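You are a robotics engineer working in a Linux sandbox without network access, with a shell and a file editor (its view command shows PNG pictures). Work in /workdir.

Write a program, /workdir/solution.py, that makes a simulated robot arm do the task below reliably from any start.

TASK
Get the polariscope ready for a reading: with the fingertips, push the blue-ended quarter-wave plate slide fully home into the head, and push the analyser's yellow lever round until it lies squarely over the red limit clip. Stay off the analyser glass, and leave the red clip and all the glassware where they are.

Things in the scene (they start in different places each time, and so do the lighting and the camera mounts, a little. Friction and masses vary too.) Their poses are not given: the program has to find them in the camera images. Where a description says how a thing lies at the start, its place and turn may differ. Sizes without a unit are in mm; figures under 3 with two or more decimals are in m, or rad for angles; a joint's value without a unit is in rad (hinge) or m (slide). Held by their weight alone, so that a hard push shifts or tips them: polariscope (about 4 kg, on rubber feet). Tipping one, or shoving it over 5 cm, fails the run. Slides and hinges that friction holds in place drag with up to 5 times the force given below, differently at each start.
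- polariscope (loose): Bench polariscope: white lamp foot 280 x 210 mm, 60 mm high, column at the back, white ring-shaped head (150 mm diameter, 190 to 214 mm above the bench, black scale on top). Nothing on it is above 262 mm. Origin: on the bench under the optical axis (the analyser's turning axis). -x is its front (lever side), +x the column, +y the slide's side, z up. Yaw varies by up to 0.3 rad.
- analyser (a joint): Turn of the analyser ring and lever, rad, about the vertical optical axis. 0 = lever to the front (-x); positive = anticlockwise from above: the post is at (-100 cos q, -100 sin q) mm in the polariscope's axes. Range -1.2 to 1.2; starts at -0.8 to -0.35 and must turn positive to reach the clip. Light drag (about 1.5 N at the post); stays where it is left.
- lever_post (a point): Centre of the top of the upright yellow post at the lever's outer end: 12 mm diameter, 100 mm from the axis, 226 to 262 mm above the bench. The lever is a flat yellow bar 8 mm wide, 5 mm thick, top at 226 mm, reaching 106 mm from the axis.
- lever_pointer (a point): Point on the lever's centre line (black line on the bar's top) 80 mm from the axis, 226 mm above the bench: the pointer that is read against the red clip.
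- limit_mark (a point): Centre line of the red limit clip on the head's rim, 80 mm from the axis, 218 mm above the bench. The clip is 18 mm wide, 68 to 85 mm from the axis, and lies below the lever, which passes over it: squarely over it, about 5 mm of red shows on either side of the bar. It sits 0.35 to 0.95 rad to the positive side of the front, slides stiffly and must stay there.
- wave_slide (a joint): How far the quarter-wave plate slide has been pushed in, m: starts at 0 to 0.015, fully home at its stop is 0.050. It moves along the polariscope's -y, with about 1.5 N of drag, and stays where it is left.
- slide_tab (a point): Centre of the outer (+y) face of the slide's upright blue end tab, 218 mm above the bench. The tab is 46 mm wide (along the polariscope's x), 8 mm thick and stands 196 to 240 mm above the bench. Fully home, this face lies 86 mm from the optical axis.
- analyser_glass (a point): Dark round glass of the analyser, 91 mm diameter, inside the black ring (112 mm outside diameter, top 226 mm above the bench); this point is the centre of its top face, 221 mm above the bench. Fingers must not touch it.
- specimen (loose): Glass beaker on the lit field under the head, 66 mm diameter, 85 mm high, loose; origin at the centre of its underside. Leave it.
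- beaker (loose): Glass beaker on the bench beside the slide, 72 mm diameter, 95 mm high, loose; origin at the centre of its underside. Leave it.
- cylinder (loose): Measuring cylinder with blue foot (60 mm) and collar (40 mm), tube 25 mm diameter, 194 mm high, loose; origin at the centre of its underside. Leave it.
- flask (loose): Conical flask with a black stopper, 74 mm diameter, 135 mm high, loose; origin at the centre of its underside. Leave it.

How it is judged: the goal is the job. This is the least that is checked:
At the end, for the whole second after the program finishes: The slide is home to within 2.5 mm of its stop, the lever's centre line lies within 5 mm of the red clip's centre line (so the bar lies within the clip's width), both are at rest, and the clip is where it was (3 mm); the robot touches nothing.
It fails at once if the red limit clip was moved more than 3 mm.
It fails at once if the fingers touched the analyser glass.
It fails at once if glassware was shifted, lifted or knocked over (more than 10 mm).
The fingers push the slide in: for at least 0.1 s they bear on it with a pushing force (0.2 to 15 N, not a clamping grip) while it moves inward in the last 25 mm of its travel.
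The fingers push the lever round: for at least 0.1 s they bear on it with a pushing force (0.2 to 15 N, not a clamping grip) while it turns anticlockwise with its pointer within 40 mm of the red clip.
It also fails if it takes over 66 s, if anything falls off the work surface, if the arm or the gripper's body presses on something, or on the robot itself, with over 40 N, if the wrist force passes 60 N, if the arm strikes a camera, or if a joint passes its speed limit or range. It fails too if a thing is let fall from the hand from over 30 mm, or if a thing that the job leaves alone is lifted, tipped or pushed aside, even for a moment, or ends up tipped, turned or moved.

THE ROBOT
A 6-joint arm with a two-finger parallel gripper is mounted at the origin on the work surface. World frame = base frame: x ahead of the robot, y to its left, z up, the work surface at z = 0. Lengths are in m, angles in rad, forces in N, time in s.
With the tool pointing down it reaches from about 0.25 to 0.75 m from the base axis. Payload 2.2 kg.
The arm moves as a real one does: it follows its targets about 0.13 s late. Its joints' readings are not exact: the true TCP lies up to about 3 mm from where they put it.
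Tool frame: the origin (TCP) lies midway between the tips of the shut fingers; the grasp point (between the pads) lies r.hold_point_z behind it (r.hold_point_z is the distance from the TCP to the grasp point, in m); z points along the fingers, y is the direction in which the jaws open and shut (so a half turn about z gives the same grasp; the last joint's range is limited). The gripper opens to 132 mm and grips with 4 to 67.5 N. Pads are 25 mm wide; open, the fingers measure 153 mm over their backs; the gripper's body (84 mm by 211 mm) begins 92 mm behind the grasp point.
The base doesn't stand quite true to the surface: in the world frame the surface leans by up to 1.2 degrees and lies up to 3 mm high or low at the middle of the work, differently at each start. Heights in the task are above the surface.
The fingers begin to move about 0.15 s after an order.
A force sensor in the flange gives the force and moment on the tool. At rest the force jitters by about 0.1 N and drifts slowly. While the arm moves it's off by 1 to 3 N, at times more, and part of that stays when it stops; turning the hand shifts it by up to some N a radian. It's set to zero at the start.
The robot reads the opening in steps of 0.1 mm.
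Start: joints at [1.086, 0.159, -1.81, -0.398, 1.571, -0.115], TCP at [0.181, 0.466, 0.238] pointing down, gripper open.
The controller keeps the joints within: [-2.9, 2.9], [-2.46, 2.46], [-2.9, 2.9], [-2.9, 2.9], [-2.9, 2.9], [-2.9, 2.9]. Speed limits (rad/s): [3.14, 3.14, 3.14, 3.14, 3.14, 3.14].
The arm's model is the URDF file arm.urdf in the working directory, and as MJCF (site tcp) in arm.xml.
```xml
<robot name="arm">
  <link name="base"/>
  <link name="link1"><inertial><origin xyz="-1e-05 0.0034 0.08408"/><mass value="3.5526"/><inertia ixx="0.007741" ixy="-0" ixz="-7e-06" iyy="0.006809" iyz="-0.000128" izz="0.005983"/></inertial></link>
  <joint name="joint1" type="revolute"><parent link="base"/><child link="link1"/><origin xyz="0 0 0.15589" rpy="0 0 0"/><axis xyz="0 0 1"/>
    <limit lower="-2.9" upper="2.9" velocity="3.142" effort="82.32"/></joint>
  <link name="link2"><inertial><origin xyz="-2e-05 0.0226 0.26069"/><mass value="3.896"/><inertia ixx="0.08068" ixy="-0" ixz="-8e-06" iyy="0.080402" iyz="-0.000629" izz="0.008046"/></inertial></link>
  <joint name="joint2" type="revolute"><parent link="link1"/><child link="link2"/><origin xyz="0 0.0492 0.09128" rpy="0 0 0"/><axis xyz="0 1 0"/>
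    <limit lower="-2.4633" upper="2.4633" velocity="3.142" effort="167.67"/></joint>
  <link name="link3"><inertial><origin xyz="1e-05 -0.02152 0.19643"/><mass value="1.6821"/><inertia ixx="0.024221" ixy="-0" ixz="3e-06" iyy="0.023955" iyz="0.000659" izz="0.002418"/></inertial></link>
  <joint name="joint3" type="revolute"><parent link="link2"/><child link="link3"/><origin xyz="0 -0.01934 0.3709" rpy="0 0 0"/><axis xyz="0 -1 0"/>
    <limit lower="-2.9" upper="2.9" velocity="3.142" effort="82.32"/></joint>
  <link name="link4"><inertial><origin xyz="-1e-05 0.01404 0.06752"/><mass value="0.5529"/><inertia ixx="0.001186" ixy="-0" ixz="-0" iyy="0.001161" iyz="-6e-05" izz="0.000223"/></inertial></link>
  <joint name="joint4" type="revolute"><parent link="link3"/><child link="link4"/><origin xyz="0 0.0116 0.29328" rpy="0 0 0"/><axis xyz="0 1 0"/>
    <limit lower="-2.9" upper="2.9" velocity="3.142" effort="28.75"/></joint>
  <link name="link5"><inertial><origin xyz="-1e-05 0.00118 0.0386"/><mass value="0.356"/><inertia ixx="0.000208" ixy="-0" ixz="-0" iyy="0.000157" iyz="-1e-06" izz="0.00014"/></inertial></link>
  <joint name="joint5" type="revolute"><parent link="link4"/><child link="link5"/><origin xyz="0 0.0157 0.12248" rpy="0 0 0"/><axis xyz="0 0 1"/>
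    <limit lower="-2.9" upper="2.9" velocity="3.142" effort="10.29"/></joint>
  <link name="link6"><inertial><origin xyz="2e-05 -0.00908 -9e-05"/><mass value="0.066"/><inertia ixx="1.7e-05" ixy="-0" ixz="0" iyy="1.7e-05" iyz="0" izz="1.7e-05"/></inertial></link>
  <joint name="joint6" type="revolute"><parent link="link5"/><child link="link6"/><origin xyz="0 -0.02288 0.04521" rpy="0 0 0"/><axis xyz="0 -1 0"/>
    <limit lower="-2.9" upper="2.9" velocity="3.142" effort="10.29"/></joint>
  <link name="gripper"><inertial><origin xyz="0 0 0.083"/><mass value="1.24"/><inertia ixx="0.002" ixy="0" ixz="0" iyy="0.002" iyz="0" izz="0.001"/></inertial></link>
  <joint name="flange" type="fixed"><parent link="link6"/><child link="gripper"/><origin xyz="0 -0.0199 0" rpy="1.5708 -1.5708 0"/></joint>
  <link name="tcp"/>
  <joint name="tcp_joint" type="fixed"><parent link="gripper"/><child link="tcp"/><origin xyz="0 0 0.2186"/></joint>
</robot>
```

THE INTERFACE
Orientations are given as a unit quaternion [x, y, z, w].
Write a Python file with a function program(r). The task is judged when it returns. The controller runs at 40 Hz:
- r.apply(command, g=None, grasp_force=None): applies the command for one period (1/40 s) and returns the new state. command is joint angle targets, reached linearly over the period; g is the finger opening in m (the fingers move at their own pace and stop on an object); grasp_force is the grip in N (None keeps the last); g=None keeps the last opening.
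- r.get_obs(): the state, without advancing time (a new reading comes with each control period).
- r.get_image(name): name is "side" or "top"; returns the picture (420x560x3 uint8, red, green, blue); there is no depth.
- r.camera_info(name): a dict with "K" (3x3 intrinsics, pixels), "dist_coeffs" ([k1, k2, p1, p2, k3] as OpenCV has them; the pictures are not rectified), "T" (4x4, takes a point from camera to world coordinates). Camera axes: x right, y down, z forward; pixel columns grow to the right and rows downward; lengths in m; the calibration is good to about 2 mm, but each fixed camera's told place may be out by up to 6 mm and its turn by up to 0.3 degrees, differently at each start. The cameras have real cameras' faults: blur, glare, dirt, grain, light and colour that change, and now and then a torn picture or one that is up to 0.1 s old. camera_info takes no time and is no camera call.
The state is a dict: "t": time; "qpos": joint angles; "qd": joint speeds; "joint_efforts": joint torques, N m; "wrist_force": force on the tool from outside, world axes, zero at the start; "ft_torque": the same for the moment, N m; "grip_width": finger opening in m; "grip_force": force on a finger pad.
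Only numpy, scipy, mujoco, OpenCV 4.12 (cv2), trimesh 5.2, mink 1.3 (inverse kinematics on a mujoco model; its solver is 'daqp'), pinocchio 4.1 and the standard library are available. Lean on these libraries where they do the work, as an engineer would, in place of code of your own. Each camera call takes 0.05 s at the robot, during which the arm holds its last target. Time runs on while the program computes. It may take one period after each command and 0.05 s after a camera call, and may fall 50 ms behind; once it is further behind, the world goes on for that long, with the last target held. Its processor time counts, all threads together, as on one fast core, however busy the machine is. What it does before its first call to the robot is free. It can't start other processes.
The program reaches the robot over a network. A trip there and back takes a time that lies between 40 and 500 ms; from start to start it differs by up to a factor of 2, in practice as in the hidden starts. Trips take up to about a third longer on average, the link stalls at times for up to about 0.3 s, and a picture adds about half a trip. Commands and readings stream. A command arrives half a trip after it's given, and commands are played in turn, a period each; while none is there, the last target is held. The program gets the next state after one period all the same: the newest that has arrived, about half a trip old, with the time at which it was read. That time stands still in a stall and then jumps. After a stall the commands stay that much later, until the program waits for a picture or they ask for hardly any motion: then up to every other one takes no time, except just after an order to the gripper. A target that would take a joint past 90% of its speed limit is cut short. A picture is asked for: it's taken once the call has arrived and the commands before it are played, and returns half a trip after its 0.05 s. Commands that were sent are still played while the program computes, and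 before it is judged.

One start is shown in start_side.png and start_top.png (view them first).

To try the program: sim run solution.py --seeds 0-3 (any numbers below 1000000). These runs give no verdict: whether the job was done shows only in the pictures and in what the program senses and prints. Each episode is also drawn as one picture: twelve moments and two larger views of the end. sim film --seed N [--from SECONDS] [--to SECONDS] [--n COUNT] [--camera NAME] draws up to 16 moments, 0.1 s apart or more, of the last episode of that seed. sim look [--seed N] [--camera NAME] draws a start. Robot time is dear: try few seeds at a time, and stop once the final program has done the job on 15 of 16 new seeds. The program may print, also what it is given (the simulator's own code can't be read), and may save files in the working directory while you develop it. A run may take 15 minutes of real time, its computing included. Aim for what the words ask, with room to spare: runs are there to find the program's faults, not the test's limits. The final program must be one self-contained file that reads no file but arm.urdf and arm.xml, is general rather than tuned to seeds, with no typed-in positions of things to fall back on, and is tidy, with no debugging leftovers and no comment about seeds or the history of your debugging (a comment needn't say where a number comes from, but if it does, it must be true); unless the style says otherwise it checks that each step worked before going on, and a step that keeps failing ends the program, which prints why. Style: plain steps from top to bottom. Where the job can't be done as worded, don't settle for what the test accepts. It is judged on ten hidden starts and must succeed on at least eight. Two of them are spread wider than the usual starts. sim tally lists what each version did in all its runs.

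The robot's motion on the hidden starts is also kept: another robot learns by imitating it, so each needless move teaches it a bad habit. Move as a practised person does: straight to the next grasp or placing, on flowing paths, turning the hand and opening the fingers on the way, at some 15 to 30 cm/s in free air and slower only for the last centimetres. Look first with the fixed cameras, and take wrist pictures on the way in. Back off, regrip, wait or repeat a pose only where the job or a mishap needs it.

View /workdir/start_side.png

View /workdir/start_top.png

```bash
cd /workdir; ls -la; cat arm.xml; sim --help; sim run --help; sim look --help; nproc
```

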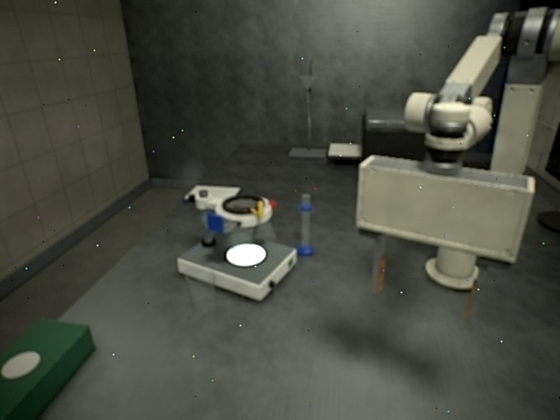

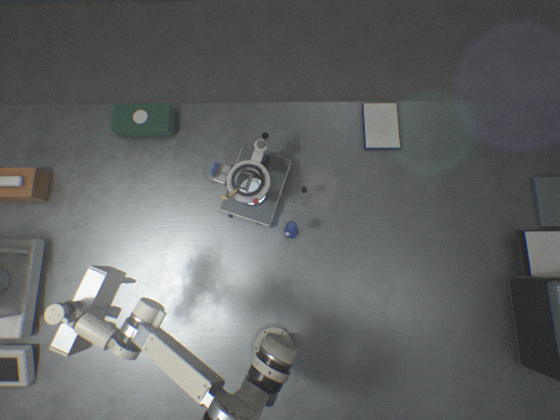

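```text
total 672
drwxr-xr-x  3 agent agent   4096 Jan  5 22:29 .
drwxr-xr-x 23 root  root    4096 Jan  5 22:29 ..
-rw-r--r--  1 agent agent   3021 Jan  1  1970 arm.urdf
-rw-r--r--  1 agent agent   2059 Jan  1  1970 arm.xml
drwxr-xr-x  2 agent agent   4096 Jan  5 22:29 pics
-rw-r--r--  1 agent agent 273993 Jan  1  1970 start_side.png
-rw-r--r--  1 agent agent 389251 Jan  1  1970 start_top.png
<mujoco model="arm">
  <compiler angle="radian" eulerseq="XYZ"/>
  <worldbody>
    <body name="link1" pos="0 0 0.15589" euler="0 0 0">
      <joint name="joint1" axis="0 0 1" range="-2.9 2.9" armature="1.7"/>
      <inertial pos="-1e-05 0.0034 0.08408" mass="3.5526" fullinertia="0.007741 0.006809 0.005983 -0 -7e-06 -0.000128"/>
      <body name="link2" pos="0 0.0492 0.09128" euler="0 0 0">
        <joint name="joint2" axis="0 1 0" range="-2.4633 2.4633" armature="4.17"/>
        <inertial pos="-2e-05 0.0226 0.26069" mass="3.896" fullinertia="0.08068 0.080402 0.008046 -0 -8e-06 -0.000629"/>
        <body name="link3" pos="0 -0.01934 0.3709" euler="0 0 0">
          <joint name="joint3" axis="0 -1 0" range="-2.9 2.9" armature="1.51"/>
          <inertial pos="1e-05 -0.02152 0.19643" mass="1.6821" fullinertia="0.024221 0.023955 0.002418 -0 3e-06 0.000659"/>
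          <body name="link4" pos="0 0.0116 0.29328" euler="0 0 0">
            <joint name="joint4" axis="0 1 0" range="-2.9 2.9" armature="0.213"/>
            <inertial pos="-1e-05 0.01404 0.06752" mass="0.5529" fullinertia="0.001186 0.001161 0.000223 -0 -0 -6e-05"/>
            <body name="link5" pos="0 0.0157 0.12248" euler="0 0 0">
              <joint name="joint5" axis="0 0 1" range="-2.9 2.9" armature="0.0499"/>
              <inertial pos="-1e-05 0.00118 0.0386" mass="0.356" fullinertia="0.000208 0.000157 0.00014 -0 -0 -1e-06"/>
              <body name="link6" pos="0 -0.02288 0.04521" euler="0 0 0">
                <joint name="joint6" axis="0 -1 0" range="-2.9 2.9" armature="0.04"/>
                <inertial pos="2e-05 -0.00908 -9e-05" mass="0.066" fullinertia="1.7e-05 1.7e-05 1.7e-05 -0 0 0"/>
                <body name="gripper" pos="0 -0.0199 0" euler="1.5708 -1.5708 0">
                  <inertial pos="0 0 0.083" mass="1.24" diaginertia="0.002 0.002 0.001"/>
                  <site name="tcp" pos="0 0 0.2186"/>
                </body>
              </body>
            </body>
          </body>
        </body>
      </body>
    </body>
  </worldbody>
</mujoco>usage: sim [-h] {run,look,film,tally} ...

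positional arguments:
  {run,look,film,tally}

options:
  -h, --help            show this help message and exit
usage: sim run [-h] [--seeds SEEDS] [--film] program

positional arguments:
  program

options:
  -h, --help     show this help message and exit
  --seeds SEEDS
  --film
usage: sim look [-h] [--seed SEED] [--camera CAMERA]

options:
  -h, --help       show this help message and exit
  --seed SEED
  --camera CAMERA
4
```

```bash
cd /workdir; mkdir -p dev data; cat > dev/grab.py <<'E'
import numpy as np, pickle, time, hashlib
def program(r):
    d={'info':{n:r.camera_info(n) for n in('side','top')},'side':[],'top':[]}
    print(r.get_obs(), r.hold_point_z)
    for i in range(4):
        for n in('top','side'):
            d[n].append(r.get_image(n)); print(n, r.get_obs()['t'])
    h=hashlib.md5(np.array(d['info']['top']['T']).tobytes()).hexdigest()[:6]
    print(h,d['info'])
    pickle.dump(d,open('data/%s.pkl'%h,'wb'))
E
sim run dev/grab.py --seeds 0-3; ls data pics; sim look --seed 5; sim look --seed 5 --camera top; ls pics
```

```text
seed 0: ran (3.04 s)
  peaks (forces smoothed over 0.04 s; joint_speed as a share of its limit): {'wrist_N': 0.02, 'joint_speed': 0.0}
  printed:
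    {'t': 0.0, 'qpos': array([ 1.08640274,  0.15946519, -1.81064255, -0.39712992,  1.57080601,
           -0.11460433]), 'qd': array([ 2.74136645e-04, -4.35917996e-04, -2.48755334e-04,  1.82000697e-05,
           -5.62609441e-04, -1.16652828e-04]), 'joint_efforts': array([-1.00124560e-02, -2.29692885e+01,  1.17465213e+01, -3.03288987e+00,
           -2.23414469e-02,  2.24152752e-02]), 'wrist_force': array([0., 0., 0.]), 'ft_torque': array([-8.43871801e-05, -1.18735458e-03,  7.18243136e-04]), 'grip_force': 0.0, 'grip_width': 0.132396} 0.0115
    top 0.1583
    side 0.375
    top 0.6
    side 0.8167
    top 1.0417
    side 1.2833
    top 1.4833
    side 1.6833
    a021d3 {'side': {'K': array([[381.52333333,   0.        , 279.5       ],
           [  0.        , 381.52333333, 209.5       ],
           [  0.        ,   0.        ,   1.        ]]), 'dist_coeffs': array([-0.05,  0.06,  0.  ,  0.  ,  0.  ]), 'T': array([[-0.97562866, -0.08999054,  0.20012601,  0.29550744],
           [-0.21933498,  0.42652562, -0.87747824,  0.97611153],
           [-0.00639413, -0.89998755, -0.43586869,  0.67162956],
           [ 0.        ,  0.        ,  0.        ,  1.        ]])}, 'top': {'K': array([[320.88875,   0.     , 280.62   ],
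           [  0.     , 320.94125, 202.71   ],
           [  0.     ,   0.     ,   1.     ]]), 'dist_coeffs': array([-3.283e-02,  3.659e-02, -2.300e-04,  3.000e-05, -1.260e-02]), 'T': array([[ 0.02171767, -0.97534029,  0.21963529,  0.26879972],
           [-0.99973725, -0.01957531,  0.01192602, -0.05392455],
           [-0.0073325 , -0.21983659, -0.97550915,  1.29743328],
           [ 0.        ,  0.        ,  0.        ,  1.        ]])}}
seed 1: ran (2.91 s)
  peaks (forces smoothed over 0.04 s; joint_speed as a share of its limit): {'wrist_N': 0.18, 'joint_speed': 0.0}
  printed:
    {'t': 0.0, 'qpos': array([ 1.08642148,  0.1594527 , -1.81060564, -0.39712803,  1.57081302,
           -0.11459914]), 'qd': array([-1.74372633e-04,  8.58649528e-05, -6.79258230e-04, -3.35940864e-04,
            5.75246270e-04,  7.27616263e-04]), 'joint_efforts': array([ -0.21355118, -15.38545832,  16.53628933,  -3.05085951,
             0.02661515,   0.05202229]), 'wrist_force': array([0., 0., 0.]), 'ft_torque': array([0.01376212, 0.00917421, 0.00518572]), 'grip_force': 0.0, 'grip_width': 0.132396} 0.0115
    top 0.15
    side 0.325
    top 0.55
    side 0.7417
    top 0.9417
    side 1.125
    top 1.325
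    side 1.5583
    894523 {'side': {'K': array([[381.52333333,   0.        , 279.5       ],
           [  0.        , 381.52333333, 209.5       ],
           [  0.        ,   0.        ,   1.        ]]), 'dist_coeffs': array([-0.05,  0.06,  0.  ,  0.  ,  0.  ]), 'T': array([[-0.98155577, -0.09272106,  0.16718573,  0.32258991],
           [-0.19063243,  0.40880493, -0.89248967,  0.98167602],
           [ 0.01440624, -0.90789941, -0.41894048,  0.65560254],
           [ 0.        ,  0.        ,  0.        ,  1.        ]])}, 'top': {'K': array([[320.88875,   0.     , 280.62   ],
           [  0.     , 320.94125, 202.71   ],
           [  0.     ,   0.     ,   1.     ]]), 'dist_coeffs': array([-3.283e-02,  3.659e-02, -2.300e-04,  3.000e-05, -1.260e-02]), 'T': array([[-0.1100992 , -0.97143318,  0.21022782,  0.28887945],
           [-0.99391911,  0.10724132, -0.02498209, -0.01740582],
           [ 0.00172332, -0.21169996, -0.97733319,  1.28063427],
           [ 0.        ,  0.        ,  0.        ,  1.        ]])}}
seed 2: ran (2.86 s)
  peaks (forces smoothed over 0.04 s; joint_speed as a share of its limit): {'wrist_N': 0.02, 'joint_speed': 0.0}
  printed:
    {'t': 0.0, 'qpos': array([ 1.08640321,  0.15947031, -1.81064453, -0.3971298 ,  1.57080278,
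           -0.11459756]), 'qd': array([-1.47926539e-04, -1.58972198e-04,  1.13580408e-04, -5.44851082e-05,
            3.71896573e-04, -5.76260980e-04]), 'joint_efforts': array([ 4.50970314e-02, -1.58483513e+01,  1.17249657e+01, -3.02832971e+00,
           -1.41463160e-02, -4.03155159e-02]), 'wrist_force': array([0., 0., 0.]), 'ft_torque': array([-0.00021126,  0.00199933,  0.00150769]), 'grip_force': 0.0, 'grip_width': 0.132396} 0.0115
    top 0.1417
    side 0.35
    top 0.55
    side 0.7417
    top 0.9333
    side 1.1333
    top 1.3167
    side 1.5167
    b20054 {'side': {'K': array([[381.52333333,   0.        , 279.5       ],
           [  0.        , 381.52333333, 209.5       ],
           [  0.        ,   0.        ,   1.        ]]), 'dist_coeffs': array([-0.05,  0.06,  0.  ,  0.  ,  0.  ]), 'T': array([[-0.9743681 , -0.10439789,  0.19926838,  0.29440088],
           [-0.22475121,  0.41364511, -0.88226108,  0.98260299],
           [ 0.0096798 , -0.90443286, -0.42650615,  0.67430163],
           [ 0.        ,  0.        ,  0.        ,  1.        ]])}, 'top': {'K': array([[320.88875,   0.     , 280.62   ],
           [  0.     , 320.94125, 202.71   ],
           [  0.     ,   0.     ,   1.     ]]), 'dist_coeffs': array([-3.283e-02,  3.659e-02, -2.300e-04,  3.000e-05, -1.260e-02]), 'T': array([[ 0.135097  , -0.9649675 ,  0.2249145 ,  0.26101875],
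           [-0.99073863, -0.12843549,  0.04406007, -0.06518674],
           [-0.01362953, -0.22878386, -0.97338183,  1.27611592],
           [ 0.        ,  0.        ,  0.        ,  1.        ]])}}
seed 3: ran (3.27 s)
  peaks (forces smoothed over 0.04 s; joint_speed as a share of its limit): {'wrist_N': 0.18, 'joint_speed': 0.0}
  printed:
    {'t': 0.0, 'qpos': array([ 1.0863788 ,  0.15946998, -1.81059806, -0.39712744,  1.57079419,
           -0.11460035]), 'qd': array([-4.15676545e-04,  4.00941878e-04, -1.63829832e-04, -1.26528625e-05,
           -1.03739760e-04, -6.22845236e-04]), 'joint_efforts': array([ 2.86669028e-01, -2.32912161e+01,  1.63393016e+01, -2.96558256e+00,
            3.89029861e-02, -7.78262351e-03]), 'wrist_force': array([0., 0., 0.]), 'ft_torque': array([-0.01083415,  0.00169693,  0.00825914]), 'grip_force': 0.0, 'grip_width': 0.132396} 0.0115
    top 0.1833
    side 0.425
    top 0.6583
    side 0.8917
    top 1.1583
    side 1.4
    top 1.65
    side 1.9
    8661c7 {'side': {'K': array([[381.52333333,   0.        , 279.5       ],
           [  0.        , 381.52333333, 209.5       ],
           [  0.        ,   0.        ,   1.        ]]), 'dist_coeffs': array([-0.05,  0.06,  0.  ,  0.  ,  0.  ]), 'T': array([[-0.97906852, -0.08009181,  0.18710993,  0.29979126],
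           [-0.20334147,  0.42456997, -0.8822656 ,  0.99029175],
           [-0.00877901, -0.90184569, -0.43196908,  0.649612  ],
           [ 0.        ,  0.        ,  0.        ,  1.        ]])}, 'top': {'K': array([[320.88875,   0.     , 280.62   ],
           [  0.     , 320.94125, 202.71   ],
           [  0.     ,   0.     ,   1.     ]]), 'dist_coeffs': array([-3.283e-02,  3.659e-02, -2.300e-04,  3.000e-05, -1.260e-02]), 'T': array([[ 0.01483448, -0.97985189,  0.19917384,  0.26848032],
           [-0.99984895, -0.01273253,  0.01183012, -0.05850617],
           [-0.00905578, -0.19931925, -0.97989277,  1.30355269],
           [ 0.        ,  0.        ,  0.        ,  1.        ]])}}
4 run
data:
8661c7.pkl
894523.pkl
a021d3.pkl
b20054.pkl

pics:
picture: /workdir/pics/look_1.png
picture: /workdir/pics/look_2.png
look_1.png
look_2.png
```

```bash
cd /workdir; cat > dev/collect.sh <<'E'
sim run dev/grab.py --seeds $1 > /tmp/o.txt
python3 - <<'P'
import re,os
s=None
for l in open('/tmp/o.txt'):
    m=re.match(r'seed (\d+)',l)
    if m:s=m[1]
    m=re.match(r"\s+(\w{6}) \{'side",l)
    if m: os.rename('data/%s.pkl'%m[1],'data/s%s.pkl'%s)
P
E
cd data; mv a021d3.pkl s0.pkl; mv 894523.pkl s1.pkl; mv b20054.pkl s2.pkl; mv 8661c7.pkl s3.pkl; cd ..
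cat > dev/crop.py <<'E'
import pickle,cv2,numpy as np,sys
def proj(c,P):
    T=np.linalg.inv(c['T']); return cv2.projectPoints(np.array(P,float).reshape(-1,3),cv2.Rodrigues(T[:3,:3])[0],T[:3,3],c['K'],c['dist_coeffs'])[0].reshape(-1,2)
rows=[]
for s in sys.argv[1:]:
    d=pickle.load(open(f'data/s{s}.pkl','rb')); row=[]
    for n in('top','side'):
        im=np.median(d[n],0).astype(np.uint8)
        u,v=proj(d['info'][n],[.55,0,.17])[0].astype(int)
        row.append(cv2.resize(im[v-65:v+65,u-80:u+80,::-1],None,fx=6,fy=6,interpolation=cv2.INTER_CUBIC))
    rows.append(np.hstack(row))
cv2.imwrite('/tmp/c.png',np.vstack(rows))
E
python3 dev/crop.py 0 1; cp /tmp/c.png /tmp/c0.png; python3 dev/crop.py 2 3
```

View /tmp/c0.png

View /tmp/c.png

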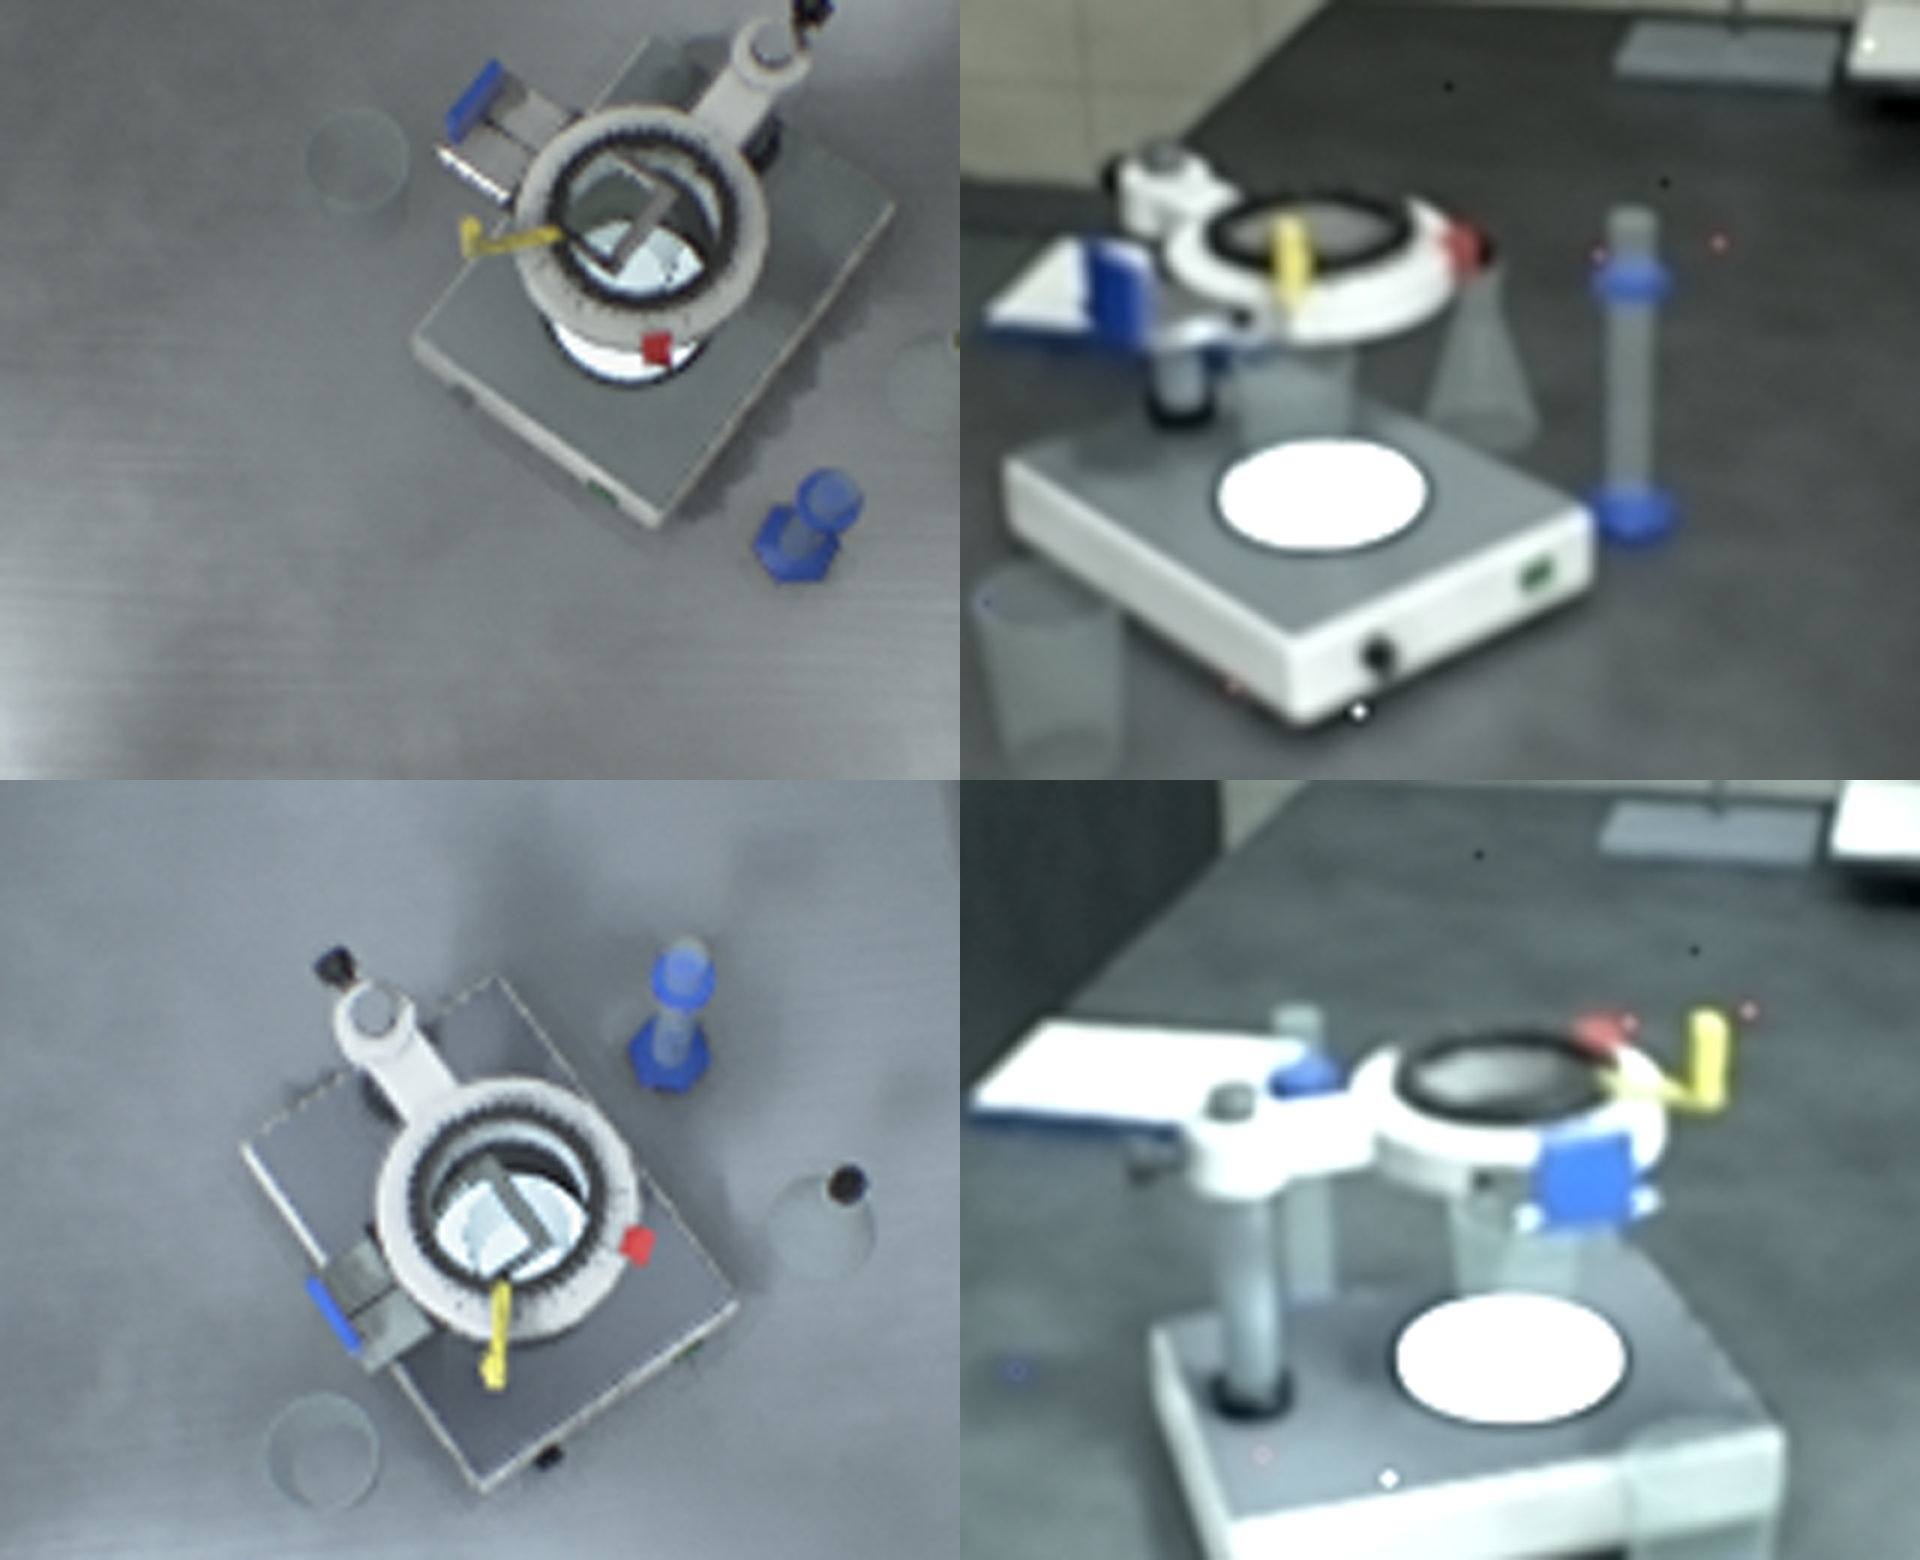

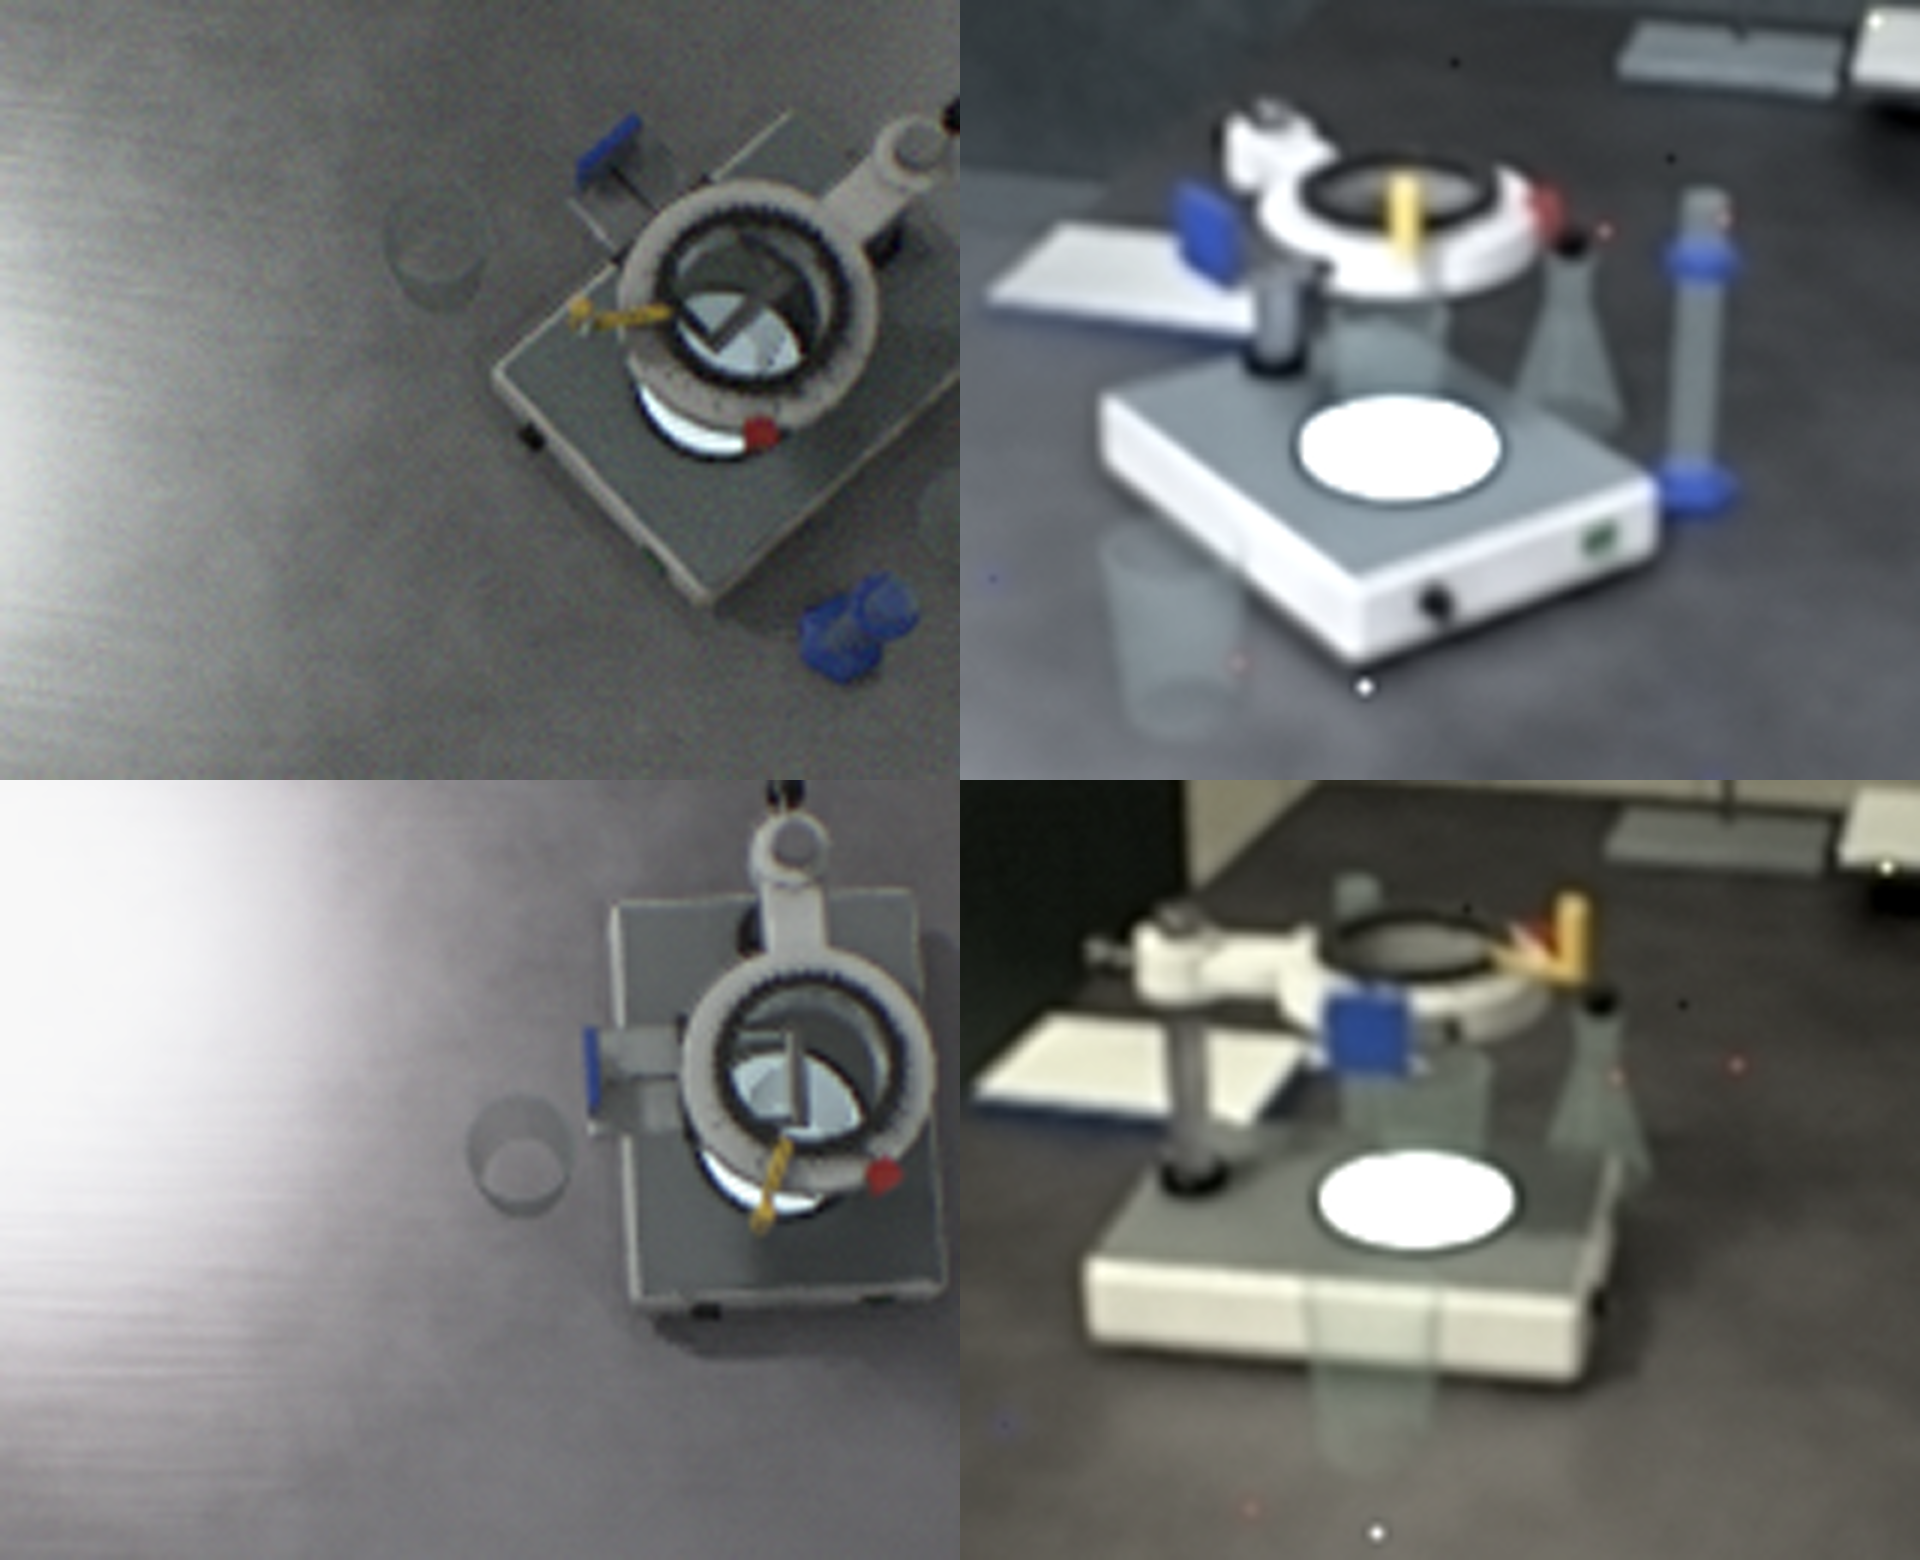

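View /workdir/pics/look_1.png

```bash
cd /workdir; sed -i 's/range(4)/range(3)/' dev/grab.py; bash dev/collect.sh 4-15; python3 - <<'E'
import pickle,cv2,numpy as np
ims=[]
for s in range(16):
    d=pickle.load(open(f'data/s{s}.pkl','rb'))
    ims.append(cv2.resize(d['top'][0][100:260,180:380,::-1],None,fx=2.4,fy=2.4,interpolation=cv2.INTER_CUBIC))
cv2.imwrite('/tmp/c.png',np.vstack([np.hstack(ims[i:i+4]) for i in range(0,16,4)]))
E
```

View /tmp/c.png

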